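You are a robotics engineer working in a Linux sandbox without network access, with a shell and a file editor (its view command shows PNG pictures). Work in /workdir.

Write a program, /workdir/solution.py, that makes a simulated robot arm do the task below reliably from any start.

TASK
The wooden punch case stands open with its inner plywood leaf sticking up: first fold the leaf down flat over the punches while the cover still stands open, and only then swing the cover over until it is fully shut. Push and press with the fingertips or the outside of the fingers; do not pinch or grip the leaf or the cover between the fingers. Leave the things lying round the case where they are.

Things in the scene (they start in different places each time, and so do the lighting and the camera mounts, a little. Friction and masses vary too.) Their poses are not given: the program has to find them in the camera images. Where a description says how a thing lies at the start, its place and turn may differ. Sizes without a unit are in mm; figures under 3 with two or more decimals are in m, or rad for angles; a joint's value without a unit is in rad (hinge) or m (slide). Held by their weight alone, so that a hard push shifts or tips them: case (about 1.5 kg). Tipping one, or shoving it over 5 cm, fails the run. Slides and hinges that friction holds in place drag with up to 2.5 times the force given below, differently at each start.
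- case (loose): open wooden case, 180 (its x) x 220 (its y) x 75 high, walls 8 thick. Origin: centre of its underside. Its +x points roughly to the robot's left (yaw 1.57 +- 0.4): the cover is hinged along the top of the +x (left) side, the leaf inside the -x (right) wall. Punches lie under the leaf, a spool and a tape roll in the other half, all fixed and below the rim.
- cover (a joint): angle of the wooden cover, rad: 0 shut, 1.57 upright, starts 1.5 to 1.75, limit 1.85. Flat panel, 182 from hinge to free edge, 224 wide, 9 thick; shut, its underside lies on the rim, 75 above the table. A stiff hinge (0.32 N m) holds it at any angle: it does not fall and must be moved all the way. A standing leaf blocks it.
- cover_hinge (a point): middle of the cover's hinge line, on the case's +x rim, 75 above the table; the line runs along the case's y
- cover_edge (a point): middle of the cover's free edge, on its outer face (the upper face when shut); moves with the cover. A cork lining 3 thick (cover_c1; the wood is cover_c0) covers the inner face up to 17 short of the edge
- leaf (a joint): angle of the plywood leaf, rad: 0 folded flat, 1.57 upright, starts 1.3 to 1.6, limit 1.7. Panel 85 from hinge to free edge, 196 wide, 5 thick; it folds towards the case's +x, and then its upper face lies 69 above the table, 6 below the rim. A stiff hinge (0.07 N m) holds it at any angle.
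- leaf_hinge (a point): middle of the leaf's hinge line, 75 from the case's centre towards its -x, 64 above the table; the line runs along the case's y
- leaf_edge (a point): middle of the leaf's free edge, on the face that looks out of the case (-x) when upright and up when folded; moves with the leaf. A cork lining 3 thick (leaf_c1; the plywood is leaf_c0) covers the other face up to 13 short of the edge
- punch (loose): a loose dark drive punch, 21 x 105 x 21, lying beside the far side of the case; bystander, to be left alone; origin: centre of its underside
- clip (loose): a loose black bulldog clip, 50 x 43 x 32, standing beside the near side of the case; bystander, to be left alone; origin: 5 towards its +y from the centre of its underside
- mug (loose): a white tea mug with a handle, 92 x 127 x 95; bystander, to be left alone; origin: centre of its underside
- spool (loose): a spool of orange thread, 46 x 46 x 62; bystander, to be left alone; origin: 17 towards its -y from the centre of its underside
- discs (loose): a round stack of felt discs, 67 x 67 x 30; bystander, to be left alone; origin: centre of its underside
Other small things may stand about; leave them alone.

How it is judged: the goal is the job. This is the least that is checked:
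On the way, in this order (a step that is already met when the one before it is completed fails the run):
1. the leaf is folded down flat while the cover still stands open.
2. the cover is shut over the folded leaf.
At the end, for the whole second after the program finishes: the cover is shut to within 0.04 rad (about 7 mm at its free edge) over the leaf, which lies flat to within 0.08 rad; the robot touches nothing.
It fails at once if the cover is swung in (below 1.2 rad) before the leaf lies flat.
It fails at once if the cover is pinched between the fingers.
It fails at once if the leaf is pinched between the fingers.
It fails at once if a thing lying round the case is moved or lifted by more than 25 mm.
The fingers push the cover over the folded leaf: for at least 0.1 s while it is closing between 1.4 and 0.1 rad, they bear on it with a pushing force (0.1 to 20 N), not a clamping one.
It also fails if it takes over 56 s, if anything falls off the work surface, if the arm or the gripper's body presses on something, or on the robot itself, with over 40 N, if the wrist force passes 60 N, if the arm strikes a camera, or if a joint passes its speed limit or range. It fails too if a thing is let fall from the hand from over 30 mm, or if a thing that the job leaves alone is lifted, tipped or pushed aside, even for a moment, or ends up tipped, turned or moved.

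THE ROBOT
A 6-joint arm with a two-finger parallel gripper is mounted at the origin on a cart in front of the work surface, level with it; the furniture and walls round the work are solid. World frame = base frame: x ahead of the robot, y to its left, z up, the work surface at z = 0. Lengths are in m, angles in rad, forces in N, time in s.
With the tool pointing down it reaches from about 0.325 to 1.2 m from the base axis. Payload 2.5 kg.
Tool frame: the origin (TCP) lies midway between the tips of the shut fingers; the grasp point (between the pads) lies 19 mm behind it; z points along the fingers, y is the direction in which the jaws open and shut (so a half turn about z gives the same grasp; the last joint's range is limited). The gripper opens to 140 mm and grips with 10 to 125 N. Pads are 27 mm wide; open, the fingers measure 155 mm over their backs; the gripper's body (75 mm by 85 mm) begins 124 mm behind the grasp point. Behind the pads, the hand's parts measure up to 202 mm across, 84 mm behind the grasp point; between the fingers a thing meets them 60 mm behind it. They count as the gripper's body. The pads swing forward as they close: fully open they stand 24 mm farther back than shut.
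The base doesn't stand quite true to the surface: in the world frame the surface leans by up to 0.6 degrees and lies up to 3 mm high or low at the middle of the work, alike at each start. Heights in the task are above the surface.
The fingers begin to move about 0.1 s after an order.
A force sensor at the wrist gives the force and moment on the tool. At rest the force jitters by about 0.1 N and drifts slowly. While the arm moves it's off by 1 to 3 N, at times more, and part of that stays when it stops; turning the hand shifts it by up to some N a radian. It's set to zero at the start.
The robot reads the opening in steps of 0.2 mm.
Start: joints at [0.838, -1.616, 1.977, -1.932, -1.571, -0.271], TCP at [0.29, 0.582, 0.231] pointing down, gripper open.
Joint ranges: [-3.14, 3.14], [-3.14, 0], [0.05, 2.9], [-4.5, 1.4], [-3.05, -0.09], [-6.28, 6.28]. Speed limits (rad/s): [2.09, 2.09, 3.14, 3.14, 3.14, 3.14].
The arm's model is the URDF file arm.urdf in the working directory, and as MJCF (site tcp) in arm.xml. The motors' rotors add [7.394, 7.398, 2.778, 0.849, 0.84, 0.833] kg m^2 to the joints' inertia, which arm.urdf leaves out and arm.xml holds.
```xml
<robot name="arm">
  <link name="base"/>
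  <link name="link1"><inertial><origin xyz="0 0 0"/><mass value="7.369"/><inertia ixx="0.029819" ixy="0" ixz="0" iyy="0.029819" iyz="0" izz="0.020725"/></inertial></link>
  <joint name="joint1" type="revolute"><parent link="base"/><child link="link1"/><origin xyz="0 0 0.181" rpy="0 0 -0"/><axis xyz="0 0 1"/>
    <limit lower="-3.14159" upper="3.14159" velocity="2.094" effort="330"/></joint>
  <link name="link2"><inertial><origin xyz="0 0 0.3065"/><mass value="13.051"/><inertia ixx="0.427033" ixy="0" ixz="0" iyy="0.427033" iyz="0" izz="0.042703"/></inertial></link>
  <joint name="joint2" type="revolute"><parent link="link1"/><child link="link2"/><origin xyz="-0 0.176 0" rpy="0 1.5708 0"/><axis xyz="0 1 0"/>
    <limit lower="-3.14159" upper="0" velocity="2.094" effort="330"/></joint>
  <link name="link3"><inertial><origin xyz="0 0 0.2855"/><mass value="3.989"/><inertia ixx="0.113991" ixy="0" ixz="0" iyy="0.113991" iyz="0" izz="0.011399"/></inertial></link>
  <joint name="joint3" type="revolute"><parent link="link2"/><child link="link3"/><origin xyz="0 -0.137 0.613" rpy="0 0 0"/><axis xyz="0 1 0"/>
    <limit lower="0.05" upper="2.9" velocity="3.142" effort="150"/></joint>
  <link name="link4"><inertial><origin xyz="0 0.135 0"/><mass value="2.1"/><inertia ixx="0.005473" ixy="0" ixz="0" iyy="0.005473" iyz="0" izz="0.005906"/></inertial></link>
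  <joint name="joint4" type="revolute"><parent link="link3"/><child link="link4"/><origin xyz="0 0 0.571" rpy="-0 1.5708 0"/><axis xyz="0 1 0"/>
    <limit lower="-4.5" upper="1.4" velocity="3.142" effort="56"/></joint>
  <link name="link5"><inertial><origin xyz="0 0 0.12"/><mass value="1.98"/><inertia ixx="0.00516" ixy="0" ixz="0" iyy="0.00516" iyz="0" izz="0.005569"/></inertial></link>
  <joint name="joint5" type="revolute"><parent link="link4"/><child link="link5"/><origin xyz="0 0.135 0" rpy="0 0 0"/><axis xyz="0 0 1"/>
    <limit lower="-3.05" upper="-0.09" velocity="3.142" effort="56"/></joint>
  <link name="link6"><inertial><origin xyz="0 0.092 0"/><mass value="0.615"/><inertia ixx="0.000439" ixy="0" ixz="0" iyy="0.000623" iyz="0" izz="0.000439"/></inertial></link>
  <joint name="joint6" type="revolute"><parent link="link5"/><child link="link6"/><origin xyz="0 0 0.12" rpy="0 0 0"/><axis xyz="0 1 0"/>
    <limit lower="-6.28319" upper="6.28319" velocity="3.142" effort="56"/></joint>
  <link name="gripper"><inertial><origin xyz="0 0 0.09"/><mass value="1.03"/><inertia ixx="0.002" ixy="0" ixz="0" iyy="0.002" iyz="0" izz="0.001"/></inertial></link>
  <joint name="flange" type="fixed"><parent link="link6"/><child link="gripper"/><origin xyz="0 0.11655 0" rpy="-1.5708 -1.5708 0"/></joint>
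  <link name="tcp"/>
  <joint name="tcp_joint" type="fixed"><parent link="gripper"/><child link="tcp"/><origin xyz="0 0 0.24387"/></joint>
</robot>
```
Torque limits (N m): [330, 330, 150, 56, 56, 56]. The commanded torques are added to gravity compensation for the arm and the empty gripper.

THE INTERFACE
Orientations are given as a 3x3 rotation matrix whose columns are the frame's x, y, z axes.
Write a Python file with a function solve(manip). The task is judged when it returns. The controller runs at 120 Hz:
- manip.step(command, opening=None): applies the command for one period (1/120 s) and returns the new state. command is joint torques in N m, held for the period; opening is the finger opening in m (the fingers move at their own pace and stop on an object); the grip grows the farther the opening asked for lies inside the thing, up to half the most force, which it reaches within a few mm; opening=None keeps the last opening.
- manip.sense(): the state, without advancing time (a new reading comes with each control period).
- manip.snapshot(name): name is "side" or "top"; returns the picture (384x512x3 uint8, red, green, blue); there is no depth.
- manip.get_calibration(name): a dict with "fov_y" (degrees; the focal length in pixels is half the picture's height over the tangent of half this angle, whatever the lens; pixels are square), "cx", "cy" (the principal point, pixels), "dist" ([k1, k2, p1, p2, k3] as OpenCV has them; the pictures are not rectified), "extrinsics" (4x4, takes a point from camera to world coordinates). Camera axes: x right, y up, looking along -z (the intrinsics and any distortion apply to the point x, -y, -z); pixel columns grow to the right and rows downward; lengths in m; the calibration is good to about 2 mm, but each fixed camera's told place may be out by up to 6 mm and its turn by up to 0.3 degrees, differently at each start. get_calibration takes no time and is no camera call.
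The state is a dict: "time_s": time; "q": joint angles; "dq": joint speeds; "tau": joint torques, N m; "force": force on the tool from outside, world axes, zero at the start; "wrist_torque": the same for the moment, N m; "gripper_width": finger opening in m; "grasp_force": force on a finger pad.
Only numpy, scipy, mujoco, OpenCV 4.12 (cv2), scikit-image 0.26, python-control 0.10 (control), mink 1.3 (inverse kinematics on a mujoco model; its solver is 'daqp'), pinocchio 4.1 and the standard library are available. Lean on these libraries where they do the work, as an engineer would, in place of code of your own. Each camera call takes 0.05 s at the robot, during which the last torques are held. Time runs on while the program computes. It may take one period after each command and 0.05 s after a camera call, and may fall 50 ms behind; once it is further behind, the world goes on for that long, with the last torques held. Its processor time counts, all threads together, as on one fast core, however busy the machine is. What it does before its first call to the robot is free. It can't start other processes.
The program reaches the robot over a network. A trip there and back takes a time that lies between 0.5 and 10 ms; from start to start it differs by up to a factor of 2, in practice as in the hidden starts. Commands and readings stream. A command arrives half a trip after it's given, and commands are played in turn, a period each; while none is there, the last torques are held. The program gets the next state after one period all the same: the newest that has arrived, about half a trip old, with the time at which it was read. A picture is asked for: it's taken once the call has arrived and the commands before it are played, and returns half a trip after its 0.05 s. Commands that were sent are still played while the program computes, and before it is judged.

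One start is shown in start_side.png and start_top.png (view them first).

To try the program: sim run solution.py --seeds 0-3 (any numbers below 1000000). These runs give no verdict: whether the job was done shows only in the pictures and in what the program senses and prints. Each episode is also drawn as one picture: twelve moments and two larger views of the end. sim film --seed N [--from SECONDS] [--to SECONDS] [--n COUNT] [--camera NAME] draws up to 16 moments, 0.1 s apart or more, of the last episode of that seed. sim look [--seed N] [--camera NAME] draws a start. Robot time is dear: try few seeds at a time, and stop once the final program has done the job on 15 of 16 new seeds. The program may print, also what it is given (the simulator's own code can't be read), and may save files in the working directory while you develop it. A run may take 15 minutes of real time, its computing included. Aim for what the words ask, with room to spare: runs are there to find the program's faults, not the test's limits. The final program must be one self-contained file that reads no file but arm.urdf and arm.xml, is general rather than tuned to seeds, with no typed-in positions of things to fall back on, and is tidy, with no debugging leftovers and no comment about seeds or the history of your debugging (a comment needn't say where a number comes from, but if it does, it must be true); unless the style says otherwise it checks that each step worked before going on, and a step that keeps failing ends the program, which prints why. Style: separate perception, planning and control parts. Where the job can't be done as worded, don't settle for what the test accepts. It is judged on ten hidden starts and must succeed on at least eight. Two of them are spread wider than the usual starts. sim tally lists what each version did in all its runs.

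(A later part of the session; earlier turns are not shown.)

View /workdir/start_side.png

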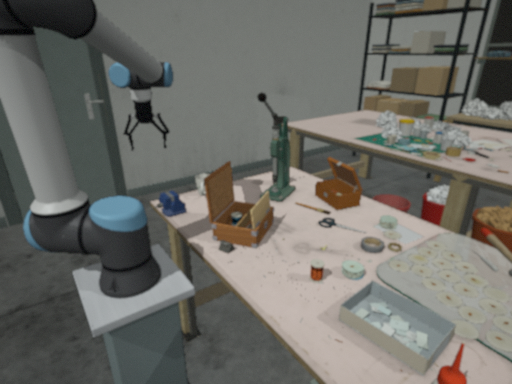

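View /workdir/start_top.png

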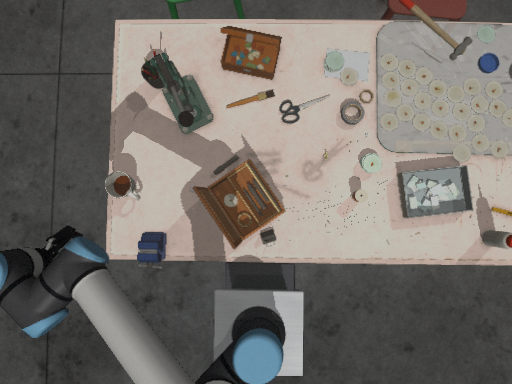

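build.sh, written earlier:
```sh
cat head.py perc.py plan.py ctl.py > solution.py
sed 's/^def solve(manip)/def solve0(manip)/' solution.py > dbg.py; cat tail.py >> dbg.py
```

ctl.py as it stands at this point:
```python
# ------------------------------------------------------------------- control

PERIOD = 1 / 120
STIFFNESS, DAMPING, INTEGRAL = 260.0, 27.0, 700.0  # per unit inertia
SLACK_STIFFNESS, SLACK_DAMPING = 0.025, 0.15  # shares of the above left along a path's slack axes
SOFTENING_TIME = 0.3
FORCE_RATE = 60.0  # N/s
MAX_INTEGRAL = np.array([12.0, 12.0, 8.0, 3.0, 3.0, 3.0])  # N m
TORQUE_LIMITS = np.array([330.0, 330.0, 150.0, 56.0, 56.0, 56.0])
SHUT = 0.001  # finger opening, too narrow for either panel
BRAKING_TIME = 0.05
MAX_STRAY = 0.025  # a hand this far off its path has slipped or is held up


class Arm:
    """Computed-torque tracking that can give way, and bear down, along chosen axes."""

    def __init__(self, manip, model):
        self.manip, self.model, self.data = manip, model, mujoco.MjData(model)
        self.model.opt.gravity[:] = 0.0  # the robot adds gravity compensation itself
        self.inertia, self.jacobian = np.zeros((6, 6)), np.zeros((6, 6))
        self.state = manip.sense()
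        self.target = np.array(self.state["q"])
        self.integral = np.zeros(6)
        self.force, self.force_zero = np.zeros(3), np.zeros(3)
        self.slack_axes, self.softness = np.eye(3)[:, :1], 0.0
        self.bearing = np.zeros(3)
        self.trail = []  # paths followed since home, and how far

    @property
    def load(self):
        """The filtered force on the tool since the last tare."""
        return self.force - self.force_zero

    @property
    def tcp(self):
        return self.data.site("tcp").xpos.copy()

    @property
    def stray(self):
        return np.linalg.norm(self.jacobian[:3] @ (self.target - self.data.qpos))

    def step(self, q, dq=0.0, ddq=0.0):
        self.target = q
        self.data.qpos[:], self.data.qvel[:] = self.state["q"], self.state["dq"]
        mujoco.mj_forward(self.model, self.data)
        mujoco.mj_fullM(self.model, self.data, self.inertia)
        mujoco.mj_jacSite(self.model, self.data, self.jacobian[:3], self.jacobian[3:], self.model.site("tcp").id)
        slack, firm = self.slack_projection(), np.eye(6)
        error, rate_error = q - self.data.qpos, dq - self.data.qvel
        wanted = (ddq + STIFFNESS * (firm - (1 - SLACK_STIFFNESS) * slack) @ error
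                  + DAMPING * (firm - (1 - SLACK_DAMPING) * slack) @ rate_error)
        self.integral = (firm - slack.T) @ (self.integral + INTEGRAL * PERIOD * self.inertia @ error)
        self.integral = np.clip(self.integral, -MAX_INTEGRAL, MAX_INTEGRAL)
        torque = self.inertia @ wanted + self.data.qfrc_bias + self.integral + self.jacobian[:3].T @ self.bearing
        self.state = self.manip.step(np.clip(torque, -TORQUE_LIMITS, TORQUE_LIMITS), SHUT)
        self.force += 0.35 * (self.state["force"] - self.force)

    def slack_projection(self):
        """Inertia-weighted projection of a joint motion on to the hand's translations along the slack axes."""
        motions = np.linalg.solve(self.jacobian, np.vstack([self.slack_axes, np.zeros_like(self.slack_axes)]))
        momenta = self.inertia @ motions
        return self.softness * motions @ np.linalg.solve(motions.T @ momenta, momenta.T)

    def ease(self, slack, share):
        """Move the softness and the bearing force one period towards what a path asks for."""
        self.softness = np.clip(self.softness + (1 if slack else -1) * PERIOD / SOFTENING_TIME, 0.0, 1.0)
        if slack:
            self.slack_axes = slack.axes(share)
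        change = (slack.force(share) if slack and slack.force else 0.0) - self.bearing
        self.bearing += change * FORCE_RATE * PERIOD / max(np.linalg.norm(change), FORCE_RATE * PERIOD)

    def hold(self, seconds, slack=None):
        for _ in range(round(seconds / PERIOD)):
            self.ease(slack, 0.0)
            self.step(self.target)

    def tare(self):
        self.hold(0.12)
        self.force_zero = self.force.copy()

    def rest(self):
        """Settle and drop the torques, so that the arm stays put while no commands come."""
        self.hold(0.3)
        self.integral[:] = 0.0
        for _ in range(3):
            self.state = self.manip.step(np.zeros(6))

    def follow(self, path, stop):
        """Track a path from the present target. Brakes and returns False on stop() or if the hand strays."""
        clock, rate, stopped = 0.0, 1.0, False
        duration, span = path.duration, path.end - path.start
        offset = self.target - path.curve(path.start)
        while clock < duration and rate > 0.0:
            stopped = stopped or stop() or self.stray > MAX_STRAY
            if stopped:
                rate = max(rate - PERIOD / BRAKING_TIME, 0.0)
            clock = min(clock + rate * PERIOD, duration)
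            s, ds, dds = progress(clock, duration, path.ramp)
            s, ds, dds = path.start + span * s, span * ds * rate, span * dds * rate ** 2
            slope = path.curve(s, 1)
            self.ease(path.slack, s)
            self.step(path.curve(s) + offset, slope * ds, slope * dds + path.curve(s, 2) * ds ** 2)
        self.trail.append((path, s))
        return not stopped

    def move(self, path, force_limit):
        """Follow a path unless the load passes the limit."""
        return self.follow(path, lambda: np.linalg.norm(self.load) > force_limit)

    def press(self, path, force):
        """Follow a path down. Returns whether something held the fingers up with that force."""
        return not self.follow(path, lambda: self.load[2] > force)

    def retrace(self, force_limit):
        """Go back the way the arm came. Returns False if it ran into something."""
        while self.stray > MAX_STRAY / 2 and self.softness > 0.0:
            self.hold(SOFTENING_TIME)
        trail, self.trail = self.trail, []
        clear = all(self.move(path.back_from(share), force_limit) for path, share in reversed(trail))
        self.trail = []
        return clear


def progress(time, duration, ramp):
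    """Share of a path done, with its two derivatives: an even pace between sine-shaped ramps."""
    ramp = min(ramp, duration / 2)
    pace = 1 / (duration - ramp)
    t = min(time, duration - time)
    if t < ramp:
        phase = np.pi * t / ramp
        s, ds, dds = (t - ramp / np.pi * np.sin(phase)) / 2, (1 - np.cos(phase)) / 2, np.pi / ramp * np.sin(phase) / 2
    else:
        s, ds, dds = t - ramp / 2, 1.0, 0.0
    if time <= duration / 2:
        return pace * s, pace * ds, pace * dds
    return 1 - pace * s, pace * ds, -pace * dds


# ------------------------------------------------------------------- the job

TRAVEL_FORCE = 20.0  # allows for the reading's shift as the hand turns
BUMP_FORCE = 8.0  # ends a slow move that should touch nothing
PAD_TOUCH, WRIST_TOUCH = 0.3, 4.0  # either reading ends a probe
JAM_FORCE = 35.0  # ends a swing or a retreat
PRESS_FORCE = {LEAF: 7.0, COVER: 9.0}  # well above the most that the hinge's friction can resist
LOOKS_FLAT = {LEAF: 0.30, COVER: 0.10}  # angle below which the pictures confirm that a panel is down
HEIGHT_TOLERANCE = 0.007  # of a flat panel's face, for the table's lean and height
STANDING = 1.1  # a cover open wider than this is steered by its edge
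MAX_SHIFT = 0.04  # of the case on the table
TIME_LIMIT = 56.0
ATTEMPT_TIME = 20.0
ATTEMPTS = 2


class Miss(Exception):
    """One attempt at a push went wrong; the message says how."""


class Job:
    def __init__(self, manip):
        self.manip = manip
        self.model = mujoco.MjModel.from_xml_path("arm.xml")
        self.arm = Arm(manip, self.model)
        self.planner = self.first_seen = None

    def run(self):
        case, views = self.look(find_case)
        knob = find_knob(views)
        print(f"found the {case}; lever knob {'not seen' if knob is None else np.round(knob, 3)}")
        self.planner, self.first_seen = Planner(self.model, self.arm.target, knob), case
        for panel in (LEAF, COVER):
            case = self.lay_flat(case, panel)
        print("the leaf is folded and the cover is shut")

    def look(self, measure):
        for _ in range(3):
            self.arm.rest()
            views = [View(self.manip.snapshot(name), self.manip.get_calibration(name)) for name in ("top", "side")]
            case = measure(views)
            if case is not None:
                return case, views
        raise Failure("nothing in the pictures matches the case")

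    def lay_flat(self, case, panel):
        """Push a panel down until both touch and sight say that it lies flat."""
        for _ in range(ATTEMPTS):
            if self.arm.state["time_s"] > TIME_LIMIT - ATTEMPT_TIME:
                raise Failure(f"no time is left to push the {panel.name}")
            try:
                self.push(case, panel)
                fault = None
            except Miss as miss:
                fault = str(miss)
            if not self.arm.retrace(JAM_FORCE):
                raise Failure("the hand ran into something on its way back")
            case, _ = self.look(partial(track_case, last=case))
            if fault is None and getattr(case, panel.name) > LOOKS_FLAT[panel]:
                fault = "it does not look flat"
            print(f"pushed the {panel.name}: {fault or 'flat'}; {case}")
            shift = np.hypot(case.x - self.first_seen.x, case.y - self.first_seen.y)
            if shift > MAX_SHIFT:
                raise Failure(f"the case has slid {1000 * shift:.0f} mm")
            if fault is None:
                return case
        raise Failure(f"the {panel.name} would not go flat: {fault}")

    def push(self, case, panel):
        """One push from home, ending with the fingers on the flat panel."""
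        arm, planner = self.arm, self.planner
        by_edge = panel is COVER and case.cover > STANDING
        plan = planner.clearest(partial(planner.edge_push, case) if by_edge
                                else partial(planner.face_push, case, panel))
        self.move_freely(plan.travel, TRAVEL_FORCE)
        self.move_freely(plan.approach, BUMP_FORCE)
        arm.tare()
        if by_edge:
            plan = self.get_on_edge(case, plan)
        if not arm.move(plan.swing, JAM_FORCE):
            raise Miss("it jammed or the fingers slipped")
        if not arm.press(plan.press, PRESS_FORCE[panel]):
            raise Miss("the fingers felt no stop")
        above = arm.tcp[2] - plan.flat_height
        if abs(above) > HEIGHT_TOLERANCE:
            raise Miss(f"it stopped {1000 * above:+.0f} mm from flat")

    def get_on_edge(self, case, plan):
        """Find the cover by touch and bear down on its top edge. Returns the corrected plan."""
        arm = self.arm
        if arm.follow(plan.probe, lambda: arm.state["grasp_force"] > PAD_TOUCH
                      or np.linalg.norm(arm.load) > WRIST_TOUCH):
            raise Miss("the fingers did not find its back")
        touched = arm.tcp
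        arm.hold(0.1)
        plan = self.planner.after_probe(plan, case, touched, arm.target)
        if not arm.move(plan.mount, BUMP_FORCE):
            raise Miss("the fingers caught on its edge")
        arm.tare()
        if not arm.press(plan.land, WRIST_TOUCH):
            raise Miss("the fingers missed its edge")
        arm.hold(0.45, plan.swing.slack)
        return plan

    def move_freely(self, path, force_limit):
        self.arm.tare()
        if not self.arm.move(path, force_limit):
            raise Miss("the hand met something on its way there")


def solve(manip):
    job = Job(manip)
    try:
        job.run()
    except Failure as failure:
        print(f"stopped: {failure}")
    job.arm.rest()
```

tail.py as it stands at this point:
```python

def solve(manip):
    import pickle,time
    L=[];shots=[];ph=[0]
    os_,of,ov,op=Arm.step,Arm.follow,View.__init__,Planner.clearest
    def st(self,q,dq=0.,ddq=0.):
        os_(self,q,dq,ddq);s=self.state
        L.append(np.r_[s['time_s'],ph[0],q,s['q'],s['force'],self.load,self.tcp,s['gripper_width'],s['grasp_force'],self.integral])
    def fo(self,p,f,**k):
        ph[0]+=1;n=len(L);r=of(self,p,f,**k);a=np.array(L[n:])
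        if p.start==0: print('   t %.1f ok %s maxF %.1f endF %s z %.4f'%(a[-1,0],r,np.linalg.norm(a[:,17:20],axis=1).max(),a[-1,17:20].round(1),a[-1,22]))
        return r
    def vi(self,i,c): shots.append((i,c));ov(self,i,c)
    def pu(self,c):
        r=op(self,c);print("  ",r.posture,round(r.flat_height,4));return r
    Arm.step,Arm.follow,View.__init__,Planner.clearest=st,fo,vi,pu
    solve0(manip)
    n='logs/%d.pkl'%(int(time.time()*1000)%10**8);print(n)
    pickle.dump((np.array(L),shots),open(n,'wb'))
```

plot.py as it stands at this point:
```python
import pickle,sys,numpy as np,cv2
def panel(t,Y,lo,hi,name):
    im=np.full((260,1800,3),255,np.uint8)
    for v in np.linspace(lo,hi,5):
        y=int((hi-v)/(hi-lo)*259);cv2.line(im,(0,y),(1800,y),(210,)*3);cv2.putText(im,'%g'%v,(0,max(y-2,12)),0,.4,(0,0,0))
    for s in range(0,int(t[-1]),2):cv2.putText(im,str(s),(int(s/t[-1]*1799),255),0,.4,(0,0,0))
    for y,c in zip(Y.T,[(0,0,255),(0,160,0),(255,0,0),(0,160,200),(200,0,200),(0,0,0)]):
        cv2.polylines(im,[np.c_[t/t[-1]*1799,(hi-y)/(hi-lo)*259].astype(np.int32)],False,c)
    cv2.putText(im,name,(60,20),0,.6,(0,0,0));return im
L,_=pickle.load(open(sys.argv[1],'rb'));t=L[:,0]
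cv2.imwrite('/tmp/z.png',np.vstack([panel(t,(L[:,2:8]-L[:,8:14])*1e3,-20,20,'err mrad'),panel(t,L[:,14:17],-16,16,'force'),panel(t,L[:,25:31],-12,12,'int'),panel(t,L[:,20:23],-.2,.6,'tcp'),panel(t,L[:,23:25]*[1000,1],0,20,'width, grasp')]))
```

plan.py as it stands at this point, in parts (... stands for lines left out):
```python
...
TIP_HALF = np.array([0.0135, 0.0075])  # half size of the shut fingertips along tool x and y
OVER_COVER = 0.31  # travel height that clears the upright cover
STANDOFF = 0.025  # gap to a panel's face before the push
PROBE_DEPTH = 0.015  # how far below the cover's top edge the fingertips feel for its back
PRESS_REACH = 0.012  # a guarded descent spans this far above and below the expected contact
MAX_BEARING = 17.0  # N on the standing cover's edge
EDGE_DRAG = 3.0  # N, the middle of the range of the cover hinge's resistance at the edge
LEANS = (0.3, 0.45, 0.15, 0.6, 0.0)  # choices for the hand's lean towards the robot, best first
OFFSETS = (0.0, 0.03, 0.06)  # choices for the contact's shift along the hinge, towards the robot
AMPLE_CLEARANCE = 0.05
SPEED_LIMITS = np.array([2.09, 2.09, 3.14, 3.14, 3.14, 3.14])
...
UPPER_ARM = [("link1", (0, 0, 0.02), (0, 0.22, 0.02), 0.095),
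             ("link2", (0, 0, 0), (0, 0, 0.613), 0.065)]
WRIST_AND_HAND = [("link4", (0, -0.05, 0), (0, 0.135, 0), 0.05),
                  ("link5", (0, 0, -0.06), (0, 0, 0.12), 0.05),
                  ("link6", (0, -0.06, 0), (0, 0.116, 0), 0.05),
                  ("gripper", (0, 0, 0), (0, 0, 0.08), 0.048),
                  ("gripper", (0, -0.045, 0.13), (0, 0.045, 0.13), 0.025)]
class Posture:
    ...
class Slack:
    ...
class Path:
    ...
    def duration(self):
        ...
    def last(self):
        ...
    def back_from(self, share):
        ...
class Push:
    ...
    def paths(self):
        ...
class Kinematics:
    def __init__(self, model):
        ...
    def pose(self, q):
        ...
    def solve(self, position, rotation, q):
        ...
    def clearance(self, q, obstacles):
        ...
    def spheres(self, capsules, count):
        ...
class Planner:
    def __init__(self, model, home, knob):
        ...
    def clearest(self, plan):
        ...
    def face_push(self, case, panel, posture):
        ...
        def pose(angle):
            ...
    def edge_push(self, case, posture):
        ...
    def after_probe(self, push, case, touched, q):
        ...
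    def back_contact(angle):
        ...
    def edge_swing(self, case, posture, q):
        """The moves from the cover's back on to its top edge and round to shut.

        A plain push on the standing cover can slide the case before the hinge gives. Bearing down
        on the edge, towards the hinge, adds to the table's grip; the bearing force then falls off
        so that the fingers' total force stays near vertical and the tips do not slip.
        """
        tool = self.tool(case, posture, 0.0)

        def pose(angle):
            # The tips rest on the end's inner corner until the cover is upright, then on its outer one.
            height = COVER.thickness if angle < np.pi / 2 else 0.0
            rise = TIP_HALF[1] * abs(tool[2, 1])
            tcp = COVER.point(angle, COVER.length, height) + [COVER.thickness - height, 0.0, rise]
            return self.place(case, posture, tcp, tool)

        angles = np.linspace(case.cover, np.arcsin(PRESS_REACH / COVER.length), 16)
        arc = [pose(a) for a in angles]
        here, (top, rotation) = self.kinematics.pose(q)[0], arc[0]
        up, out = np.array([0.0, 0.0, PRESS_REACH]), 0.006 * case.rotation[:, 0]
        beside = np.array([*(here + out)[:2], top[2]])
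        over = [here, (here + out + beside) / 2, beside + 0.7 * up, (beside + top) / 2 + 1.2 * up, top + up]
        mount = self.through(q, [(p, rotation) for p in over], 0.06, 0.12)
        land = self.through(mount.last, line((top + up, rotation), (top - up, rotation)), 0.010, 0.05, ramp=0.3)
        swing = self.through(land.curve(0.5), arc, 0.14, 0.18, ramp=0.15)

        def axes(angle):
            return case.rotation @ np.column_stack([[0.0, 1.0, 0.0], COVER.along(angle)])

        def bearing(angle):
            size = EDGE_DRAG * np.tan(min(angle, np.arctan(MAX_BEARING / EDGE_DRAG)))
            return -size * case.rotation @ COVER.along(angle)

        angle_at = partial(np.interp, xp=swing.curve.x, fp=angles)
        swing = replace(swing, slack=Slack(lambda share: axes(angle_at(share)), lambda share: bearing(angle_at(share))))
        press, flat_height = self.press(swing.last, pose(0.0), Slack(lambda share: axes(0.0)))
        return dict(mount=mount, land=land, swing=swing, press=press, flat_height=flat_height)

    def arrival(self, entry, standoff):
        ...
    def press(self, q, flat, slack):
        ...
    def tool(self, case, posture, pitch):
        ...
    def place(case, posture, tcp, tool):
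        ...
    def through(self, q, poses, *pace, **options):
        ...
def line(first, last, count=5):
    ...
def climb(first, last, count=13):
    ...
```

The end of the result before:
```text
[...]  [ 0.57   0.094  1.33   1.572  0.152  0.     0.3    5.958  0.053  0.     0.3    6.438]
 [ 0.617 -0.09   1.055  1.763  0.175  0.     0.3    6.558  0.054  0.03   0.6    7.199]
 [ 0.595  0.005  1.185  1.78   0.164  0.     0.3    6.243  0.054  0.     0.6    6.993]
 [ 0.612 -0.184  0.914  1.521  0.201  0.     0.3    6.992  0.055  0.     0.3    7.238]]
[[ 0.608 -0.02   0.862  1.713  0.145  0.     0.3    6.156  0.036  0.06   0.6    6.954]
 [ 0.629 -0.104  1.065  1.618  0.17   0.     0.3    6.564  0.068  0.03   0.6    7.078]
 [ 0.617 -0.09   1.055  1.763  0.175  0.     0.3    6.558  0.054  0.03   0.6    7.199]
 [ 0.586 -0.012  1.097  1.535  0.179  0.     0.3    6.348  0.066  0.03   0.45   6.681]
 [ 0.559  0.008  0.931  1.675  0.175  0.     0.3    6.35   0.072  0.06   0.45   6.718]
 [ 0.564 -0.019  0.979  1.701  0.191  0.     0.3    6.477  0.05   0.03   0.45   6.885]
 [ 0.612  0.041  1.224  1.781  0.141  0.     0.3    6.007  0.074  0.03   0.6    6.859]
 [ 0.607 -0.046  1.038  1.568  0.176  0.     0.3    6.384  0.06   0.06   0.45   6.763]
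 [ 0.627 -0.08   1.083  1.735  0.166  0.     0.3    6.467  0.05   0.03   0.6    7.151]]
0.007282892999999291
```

```bash
cd /workdir; python - <<'E'
s=open('ctl.py').read()
s=s.replace("""        while self.stray > MAX_STRAY / 2 and self.softness > 0.0:
            self.hold(SOFTENING_TIME)
""","").replace(" or self.stray > MAX_STRAY\n","\n").replace("returns False on stop() or if the hand strays.","returns False as soon as stop() holds.")
s=s.replace("MAX_STRAY = 0.025  # a hand this far off its path has slipped or is held up\n","").replace("PRESS_FORCE = {","MAX_STRAY = 0.02  # a hand this far off its arc has slipped or is held up\nPRESS_FORCE = {")
s=s.replace("if not arm.move(plan.swing, JAM_FORCE):","if not arm.follow(plan.swing, lambda: np.linalg.norm(arm.load) > JAM_FORCE or arm.stray > MAX_STRAY):")
s=s.replace("    def stray(self):\n","    def stray(self):\n        \"\"\"The TCP's distance from its target.\"\"\"\n")
open('ctl.py','w').write(s)
E
sed -i 's/self.integral\])/self.integral,self.stray])/; s/z %.4f.%(/z %.4f stray %.4f'"'"'%(/; s/a\[-1,22\]))/a[-1,22],a[:,31].max()))/' tail.py
sed -i 's/L,_=pickle.load(open(sys.argv\[1\],.rb.));t=L\[:,0\]/&\nif len(sys.argv)>2:L=L[(t>float(sys.argv[2]))\&(t<float(sys.argv[3]))];t=L[:,0]-L[0,0]/; s/L\[:,14:17\],-16,16/L[:,17:20],-10,30/' plot.py
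sh build.sh; sim run dbg.py --seeds 103; python plot.py logs/* 17 31
```

View /tmp/z.png

```text
seed 103: ran (34.03 s, 0.95 s of it while the program computed)
  peaks (forces smoothed over 0.04 s; joint_speed as a share of its limit): {'wrist_N': 19.69, 'joint_speed': 0.5}
  printed:
    found the case at (0.547, -0.092), yaw 1.60, leaf 1.35, cover 1.71; lever knob [0.65  0.193 0.504]
       Posture(offset=0.0, lean=0.3) 0.0715
       t 4.7 ok True maxF 2.6 endF [-0.3  0.7  0.8] z 0.3100 stray 0.0003
       t 6.3 ok True maxF 1.7 endF [-0.1 -0.   0.1] z 0.1304 stray 0.0002
       t 8.4 ok True maxF 2.0 endF [-0.1 -0.5  0.3] z 0.0831 stray 0.0021
       t 9.8 ok False maxF 9.6 endF [-3.8  1.9  6.9] z 0.0707 stray 0.0021
    pushed the leaf: flat; case at (0.547, -0.092), yaw 1.60, leaf 0.00, cover 1.71
       Posture(offset=0.0, lean=0.3) 0.0862
       t 17.8 ok True maxF 3.1 endF [-0.1  1.4  0.8] z 0.2391 stray 0.0004
       t 18.4 ok True maxF 3.1 endF [-0.1 -0.3 -0. ] z 0.2390 stray 0.0004
       t 20.0 ok False maxF 2.6 endF [-0.4  1.4  0.6] z 0.2390 stray 0.0003
       t 21.0 ok True maxF 1.7 endF [-0.1  0.  -0.2] z 0.2694 stray 0.0002
       t 22.5 ok False maxF 5.4 endF [-2.2  0.7  4.1] z 0.2559 stray 0.0008
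       t 25.1 ok True maxF 20.1 endF [ 0.9 -0.6  2. ] z 0.0967 stray 0.0023
       t 26.4 ok False maxF 10.8 endF [-3.3  1.3  9.4] z 0.0859 stray 0.0022
    pushed the cover: flat; case at (0.548, -0.091), yaw 1.60, leaf 0.00, cover 0.00
    the leaf is folded and the cover is shut
    logs/22757372.pkl
seed 103 drawn, picture: /workdir/pics/film_46_103.png
1 run
```

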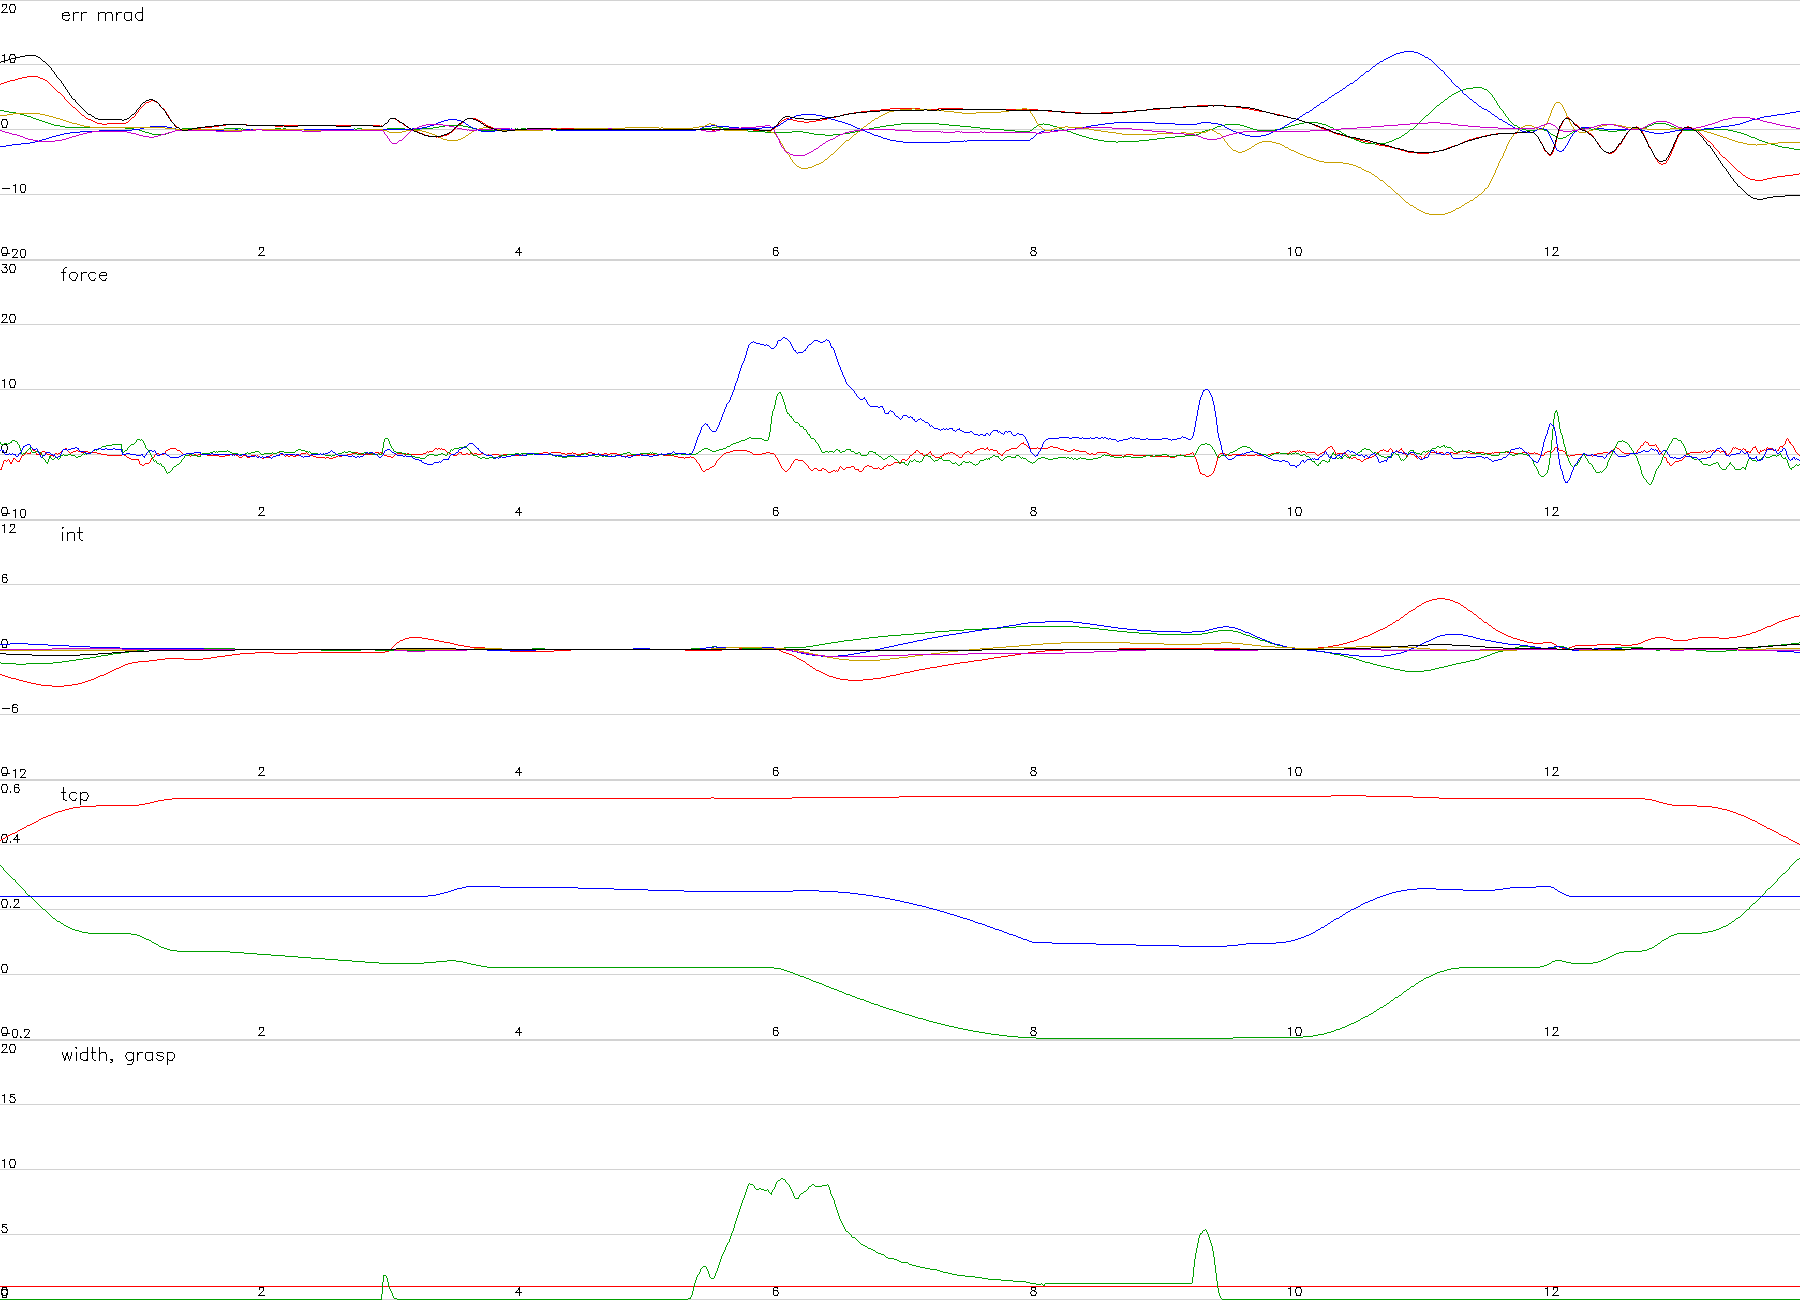

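```bash
cd /workdir; sed -i 's/for p in over\], 0.06, 0.12)/for p in over], 0.06, 0.075)/' plan.py; sh build.sh; cp dbg.py dbg2.py; cat >> dbg2.py <<'E'

_f=Arm.follow
def _cut(self,p,stop):
    if p.slack and p.slack.force: return _f(self,p,lambda: stop() or self.tcp[2]<0.19)
    return _f(self,p,stop)
Arm.follow=_cut
E
mv logs/* old/; sim run dbg2.py --seeds 7; sim film --seed 7 --from 18 --to 27 --n 12
```

```text
seed 7: ran (39.74 s, 1.15 s of it while the program computed)
  peaks (forces smoothed over 0.04 s; joint_speed as a share of its limit): {'wrist_N': 19.34, 'joint_speed': 0.59}
  printed:
    found the case at (0.541, -0.017), yaw 0.85, leaf 1.55, cover 1.57; lever knob [0.65  0.186 0.5  ]
       Posture(offset=0.0, lean=0.3) 0.0715
       t 4.4 ok True maxF 3.4 endF [-0.8 -0.7  0.9] z 0.3100 stray 0.0002
       t 6.0 ok True maxF 1.8 endF [-0.1 -0.1  0.1] z 0.1304 stray 0.0002
       t 8.1 ok True maxF 3.9 endF [0.4 0.9 1.5] z 0.0824 stray 0.0019
       t 9.6 ok False maxF 13.4 endF [-4.8  4.8 11.4] z 0.0701 stray 0.0013
    pushed the leaf: flat; case at (0.540, -0.017), yaw 0.85, leaf 0.00, cover 1.57
       Posture(offset=0.03, lean=0.45) 0.0873
       t 17.1 ok True maxF 4.5 endF [-0.3  0.1  0.2] z 0.2421 stray 0.0006
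       t 17.6 ok True maxF 3.2 endF [0.2 0.3 0.3] z 0.2420 stray 0.0006
       t 18.9 ok False maxF 3.1 endF [ 1.6  1.1 -0.3] z 0.2420 stray 0.0003
       t 19.8 ok True maxF 1.7 endF [-0.  -0.1 -0.1] z 0.2722 stray 0.0002
       t 21.3 ok False maxF 5.8 endF [-3.   0.7  4.3] z 0.2589 stray 0.0007
       t 23.1 ok False maxF 20.1 endF [-2.3 -0.2 -0.6] z 0.1841 stray 0.0043
    pushed the cover: it jammed or the fingers slipped; case at (0.541, -0.018), yaw 0.85, leaf 0.00, cover 0.57
       Posture(offset=0.0, lean=0.3) 0.0865
       t 29.9 ok True maxF 4.4 endF [-0.4  0.4  0.1] z 0.3101 stray 0.0004
       t 31.0 ok True maxF 2.2 endF [ 0.  -0.1 -0.2] z 0.1883 stray 0.0005
       t 32.7 ok True maxF 7.0 endF [-2.8 -3.3  5.2] z 0.0977 stray 0.0021
       t 34.2 ok False maxF 15.5 endF [-6.7 -1.2 11.3] z 0.0853 stray 0.0008
    pushed the cover: flat; case at (0.541, -0.017), yaw 0.85, leaf 0.00, cover 0.00
    the leaf is folded and the cover is shut
    logs/22828037.pkl
seed 7 drawn, picture: /workdir/pics/film_47_7.png
1 run
picture: /workdir/pics/part_1_7.png
```

View /workdir/pics/part_1_7.png

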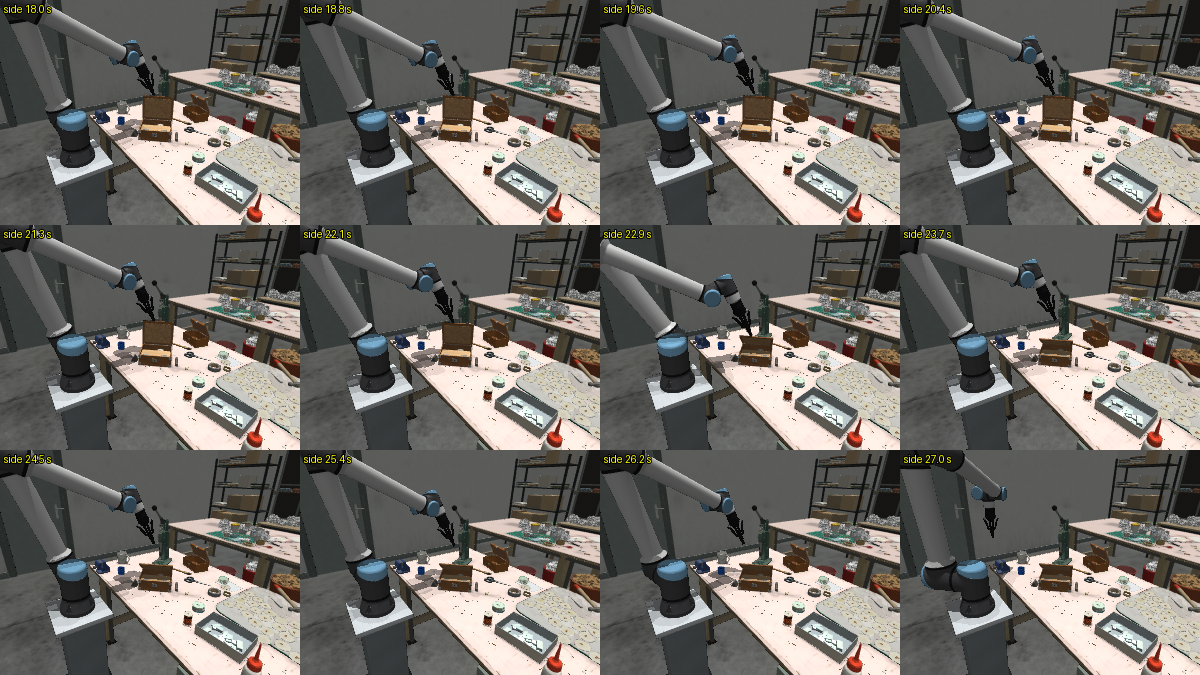

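```bash
cd /workdir; awk 'length>120' solution.py; for s in 200-203 204-207; do sim run solution.py --seeds $s | grep -v -e printed: -e drawn | sed 's/(forces.*limit)//'; done
```

```text
seed 200: ran (31.69 s, 0.87 s of it while the program computed)
  peaks : {'wrist_N': 19.75, 'joint_speed': 0.54}
    found the case at (0.537, 0.048), yaw 1.69, leaf 1.45, cover 1.64; lever knob [0.648 0.18  0.502]
    pushed the leaf: flat; case at (0.537, 0.049), yaw 1.69, leaf 0.00, cover 1.64
    pushed the cover: flat; case at (0.538, 0.047), yaw 1.69, leaf 0.00, cover 0.00
    the leaf is folded and the cover is shut
seed 201: ran (35.89 s, 1.13 s of it while the program computed)
  peaks : {'wrist_N': 19.79, 'joint_speed': 0.42}
    found the case at (0.459, -0.071), yaw 1.56, leaf 1.45, cover 1.67; lever knob [0.654 0.184 0.504]
    pushed the leaf: flat; case at (0.459, -0.072), yaw 1.56, leaf 0.00, cover 1.67
    pushed the cover: flat; case at (0.459, -0.072), yaw 1.56, leaf 0.00, cover 0.00
    the leaf is folded and the cover is shut
seed 202: ran (32.67 s, 0.85 s of it while the program computed)
  peaks : {'wrist_N': 18.41, 'joint_speed': 0.44}
    found the case at (0.469, 0.089), yaw 2.01, leaf 1.40, cover 1.58; lever knob [0.654 0.182 0.506]
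    pushed the leaf: flat; case at (0.470, 0.089), yaw 2.01, leaf 0.00, cover 1.58
    pushed the cover: flat; case at (0.470, 0.087), yaw 2.01, leaf 0.00, cover 0.00
    the leaf is folded and the cover is shut
seed 203: ran (31.04 s, 0.88 s of it while the program computed)
  peaks : {'wrist_N': 17.54, 'joint_speed': 0.56}
    found the case at (0.630, 0.065), yaw 1.54, leaf 1.55, cover 1.58; lever knob [0.655 0.188 0.501]
    pushed the leaf: flat; case at (0.630, 0.064), yaw 1.54, leaf 0.00, cover 1.59
    pushed the cover: flat; case at (0.630, 0.065), yaw 1.54, leaf 0.00, cover 0.00
    the leaf is folded and the cover is shut
4 run
seed 204: ran (30.43 s, 0.81 s of it while the program computed)
  peaks : {'wrist_N': 18.8, 'joint_speed': 0.57}
    found the case at (0.495, 0.147), yaw 1.61, leaf 1.40, cover 1.49; lever knob [0.656 0.181 0.498]
    pushed the leaf: flat; case at (0.495, 0.146), yaw 1.61, leaf 0.00, cover 1.50
    pushed the cover: flat; case at (0.496, 0.144), yaw 1.61, leaf 0.00, cover 0.00
    the leaf is folded and the cover is shut
seed 205: ran (35.26 s, 0.92 s of it while the program computed)
  peaks : {'wrist_N': 18.67, 'joint_speed': 0.48}
    found the case at (0.523, -0.171), yaw 1.31, leaf 1.35, cover 1.60; lever knob [0.651 0.185 0.501]
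    pushed the leaf: flat; case at (0.523, -0.171), yaw 1.31, leaf 0.00, cover 1.59
    pushed the cover: flat; case at (0.523, -0.171), yaw 1.31, leaf 0.00, cover 0.00
    the leaf is folded and the cover is shut
seed 206: ran (31.09 s, 0.88 s of it while the program computed)
  peaks : {'wrist_N': 18.9, 'joint_speed': 0.56}
    found the case at (0.605, 0.051), yaw 1.45, leaf 1.35, cover 1.72; lever knob [0.652 0.18  0.503]
    pushed the leaf: flat; case at (0.606, 0.051), yaw 1.45, leaf 0.00, cover 1.73
    pushed the cover: flat; case at (0.605, 0.051), yaw 1.45, leaf 0.00, cover 0.00
    the leaf is folded and the cover is shut
seed 207: ran (33.88 s, 0.93 s of it while the program computed)
  peaks : {'wrist_N': 18.83, 'joint_speed': 0.55}
    found the case at (0.551, -0.117), yaw 1.28, leaf 1.45, cover 1.70; lever knob [0.648 0.184 0.497]
    pushed the leaf: flat; case at (0.552, -0.118), yaw 1.29, leaf 0.00, cover 1.71
    pushed the cover: flat; case at (0.552, -0.118), yaw 1.28, leaf 0.00, cover 0.00
    the leaf is folded and the cover is shut
4 run
```

```bash
cd /workdir; for s in 208-211 212-215; do sim run solution.py --seeds $s | grep -v -e printed: -e drawn | sed 's/(forces.*limit)//'; done
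python -c "
import cv2,glob,numpy as np
T=[]
for s in range(200,216):
    im=cv2.imread(glob.glob('pics/film_*_%d.png'%s)[0]);a=im[675+120:675+330,200:450];b=im[675+170:675+380,600+210:600+460]
    t=np.hstack([a,b]);cv2.putText(t,str(s),(3,15),0,.5,(0,0,255),2);T.append(t)
cv2.imwrite('/tmp/z.png',np.vstack([np.hstack(T[i:i+4]) for i in range(0,16,4)]))"; sim tally
```

View /tmp/z.png

```text
seed 208: ran (31.37 s, 0.91 s of it while the program computed)
  peaks : {'wrist_N': 18.91, 'joint_speed': 0.51}
    found the case at (0.613, 0.043), yaw 1.39, leaf 1.55, cover 1.73; lever knob [0.653 0.18  0.506]
    pushed the leaf: flat; case at (0.613, 0.043), yaw 1.39, leaf 0.00, cover 1.74
    pushed the cover: flat; case at (0.612, 0.043), yaw 1.38, leaf 0.00, cover 0.00
    the leaf is folded and the cover is shut
seed 209: ran (31.84 s, 0.88 s of it while the program computed)
  peaks : {'wrist_N': 18.38, 'joint_speed': 0.52}
    found the case at (0.576, -0.018), yaw 1.27, leaf 1.55, cover 1.53; lever knob [0.651 0.176 0.506]
    pushed the leaf: flat; case at (0.576, -0.019), yaw 1.27, leaf 0.00, cover 1.54
    pushed the cover: flat; case at (0.576, -0.020), yaw 1.27, leaf 0.00, cover 0.00
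    the leaf is folded and the cover is shut
seed 210: ran (35.32 s, 0.88 s of it while the program computed)
  peaks : {'wrist_N': 19.2, 'joint_speed': 0.44}
    found the case at (0.492, -0.118), yaw 1.66, leaf 1.35, cover 1.58; lever knob [0.646 0.175 0.509]
    pushed the leaf: flat; case at (0.492, -0.119), yaw 1.67, leaf 0.00, cover 1.58
    pushed the cover: flat; case at (0.492, -0.122), yaw 1.66, leaf 0.00, cover 0.00
    the leaf is folded and the cover is shut
seed 211: ran (32.82 s, 0.87 s of it while the program computed)
  peaks : {'wrist_N': 18.36, 'joint_speed': 0.45}
    found the case at (0.600, 0.057), yaw 2.25, leaf 1.55, cover 1.58; lever knob [0.651 0.18  0.5  ]
    pushed the leaf: flat; case at (0.599, 0.057), yaw 2.25, leaf 0.00, cover 1.58
    pushed the cover: flat; case at (0.599, 0.057), yaw 2.25, leaf 0.00, cover 0.00
    the leaf is folded and the cover is shut
4 run
seed 212: ran (34.92 s, 0.82 s of it while the program computed)
  peaks : {'wrist_N': 19.17, 'joint_speed': 0.43}
    found the case at (0.481, -0.079), yaw 1.71, leaf 1.35, cover 1.54; lever knob [0.657 0.183 0.492]
    pushed the leaf: flat; case at (0.482, -0.079), yaw 1.71, leaf 0.00, cover 1.54
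    pushed the cover: flat; case at (0.481, -0.079), yaw 1.71, leaf 0.00, cover 0.00
    the leaf is folded and the cover is shut
seed 213: ran (31.23 s, 0.87 s of it while the program computed)
  peaks : {'wrist_N': 18.36, 'joint_speed': 0.54}
    found the case at (0.499, 0.129), yaw 1.73, leaf 1.55, cover 1.61; lever knob [0.653 0.186 0.495]
    pushed the leaf: flat; case at (0.499, 0.128), yaw 1.74, leaf 0.00, cover 1.62
    pushed the cover: flat; case at (0.499, 0.128), yaw 1.73, leaf 0.00, cover 0.00
    the leaf is folded and the cover is shut
seed 214: ran (33.19 s, 0.86 s of it while the program computed)
  peaks : {'wrist_N': 19.88, 'joint_speed': 0.44}
    found the case at (0.587, 0.065), yaw 2.29, leaf 1.55, cover 1.62; lever knob [0.649 0.18  0.508]
    pushed the leaf: flat; case at (0.589, 0.064), yaw 2.29, leaf 0.15, cover 1.63
    pushed the cover: flat; case at (0.588, 0.064), yaw 2.29, leaf 0.00, cover 0.00
    the leaf is folded and the cover is shut
seed 215: ran (33.96 s, 0.88 s of it while the program computed)
  peaks : {'wrist_N': 11.22, 'joint_speed': 0.39}
    found the case at (0.505, -0.162), yaw 1.92, leaf 1.40, cover 1.62; lever knob [0.65  0.184 0.51 ]
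    pushed the leaf: it does not look flat; case at (0.506, -0.163), yaw 1.92, leaf 1.40, cover 1.63
    pushed the leaf: it does not look flat; case at (0.506, -0.163), yaw 1.92, leaf 1.40, cover 1.63
    stopped: the leaf would not go flat: it does not look flat
4 run
version 1, cap.py: 8 runs, on seeds 0-7; peak wrist force 0 N, highest fall 0 mm, largest shift of a thing to be left alone 0 mm
version 2, dbg.py: 1 runs, on seeds 0; peak wrist force 15 N, highest fall 0 mm, largest shift of a thing to be left alone 0 mm
version 3, dbg.py: 1 runs, on seeds 0; peak wrist force 14 N, highest fall 0 mm, largest shift of a thing to be left alone 0 mm
version 4, dbg.py: 5 runs, on seeds 0,4-7; peak wrist force 16 N, highest fall 0 mm, largest shift of a thing to be left alone 0 mm
version 5, cap.py: 21 runs, on seeds 30-49,102; peak wrist force 0 N, highest fall 0 mm, largest shift of a thing to be left alone 0 mm
version 6, solution.py: 8 runs, on seeds 100-107; peak wrist force 22 N, highest fall 0 mm, largest shift of a thing to be left alone 28 mm
version 7, dbg.py: 1 runs, on seeds 103; peak wrist force 22 N, highest fall 0 mm, largest shift of a thing to be left alone 28 mm
version 8, dbg.py: 1 runs, on seeds 103; peak wrist force 20 N, highest fall 0 mm, largest shift of a thing to be left alone 0 mm
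version 9, dbg2.py: 1 runs, on seeds 7; peak wrist force 19 N, highest fall 0 mm, largest shift of a thing to be left alone 0 mm
version 10, solution.py as it stands: 16 runs, on seeds 200-215; peak wrist force 20 N, highest fall 0 mm, largest shift of a thing to be left alone 0 mm
```

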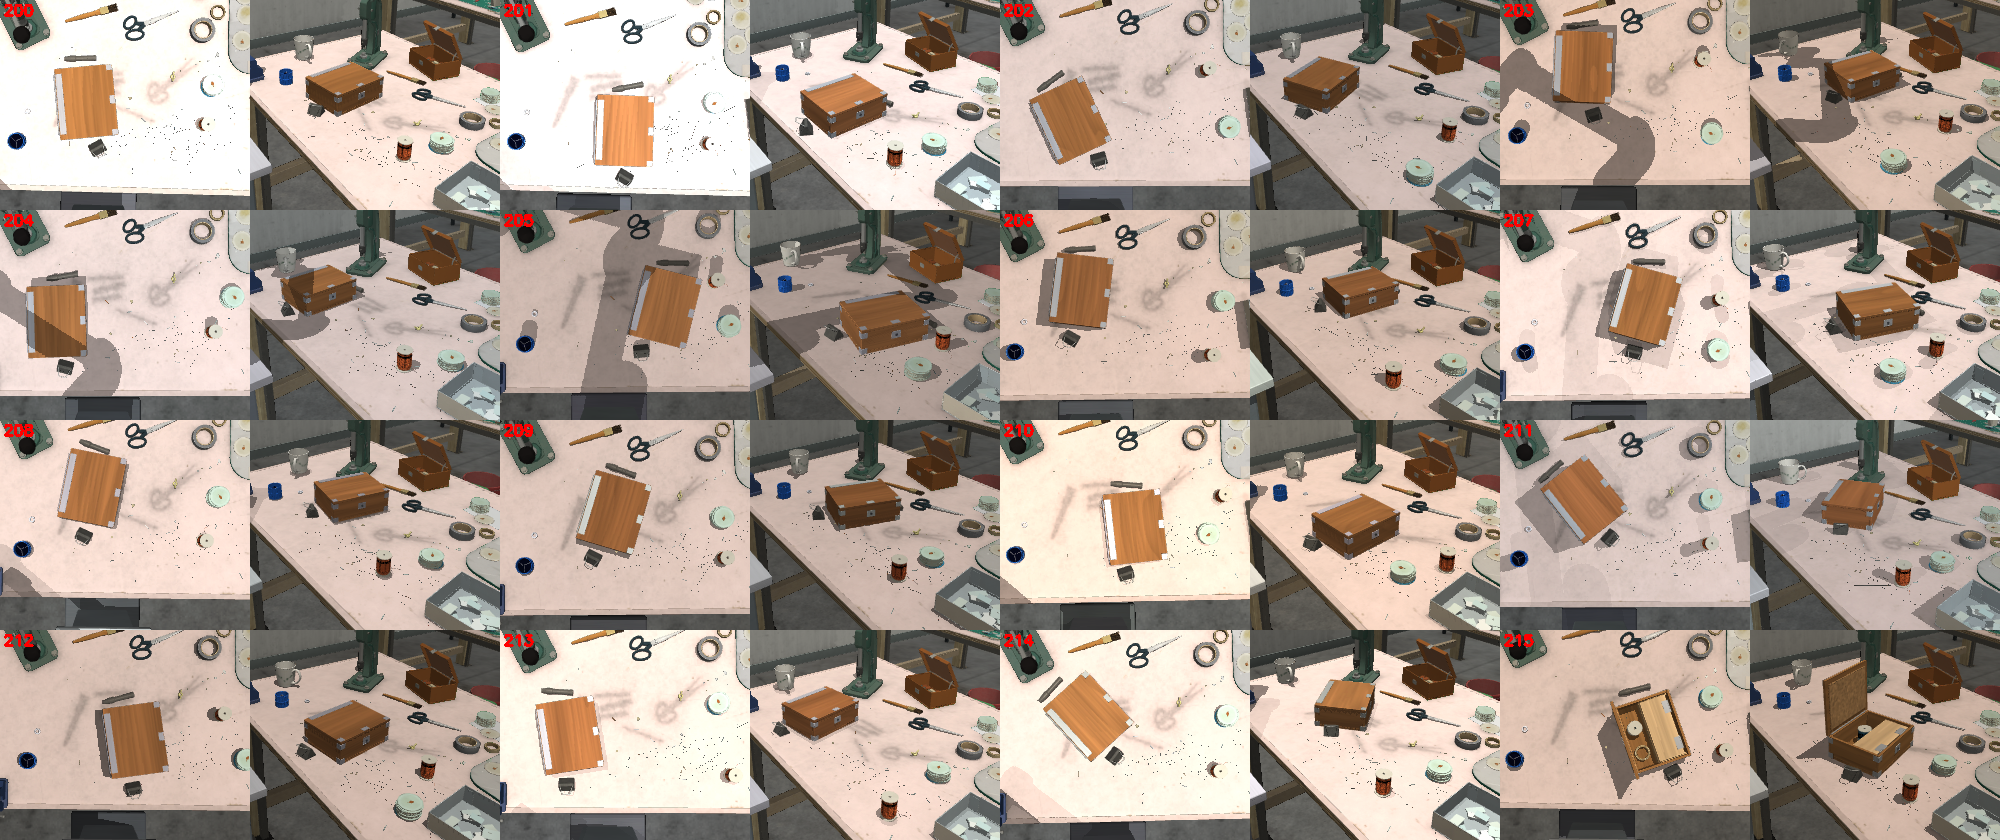

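```bash
cd /workdir; mkdir -p dev; for f in *.py build.sh data old logs; do [ "$f" = solution.py ] || mv "$f" dev/; done; rm -rf __pycache__; ls; grep -n -i -e seed -e debug -e pickle solution.py; sim tally | tail -1
```

```text
arm.urdf
arm.xml
dev
pics
solution.py
start_side.png
start_top.png
version 10, solution.py as it stands: 16 runs, on seeds 200-215; peak wrist force 20 N, highest fall 0 mm, largest shift of a thing to be left alone 0 mm
```

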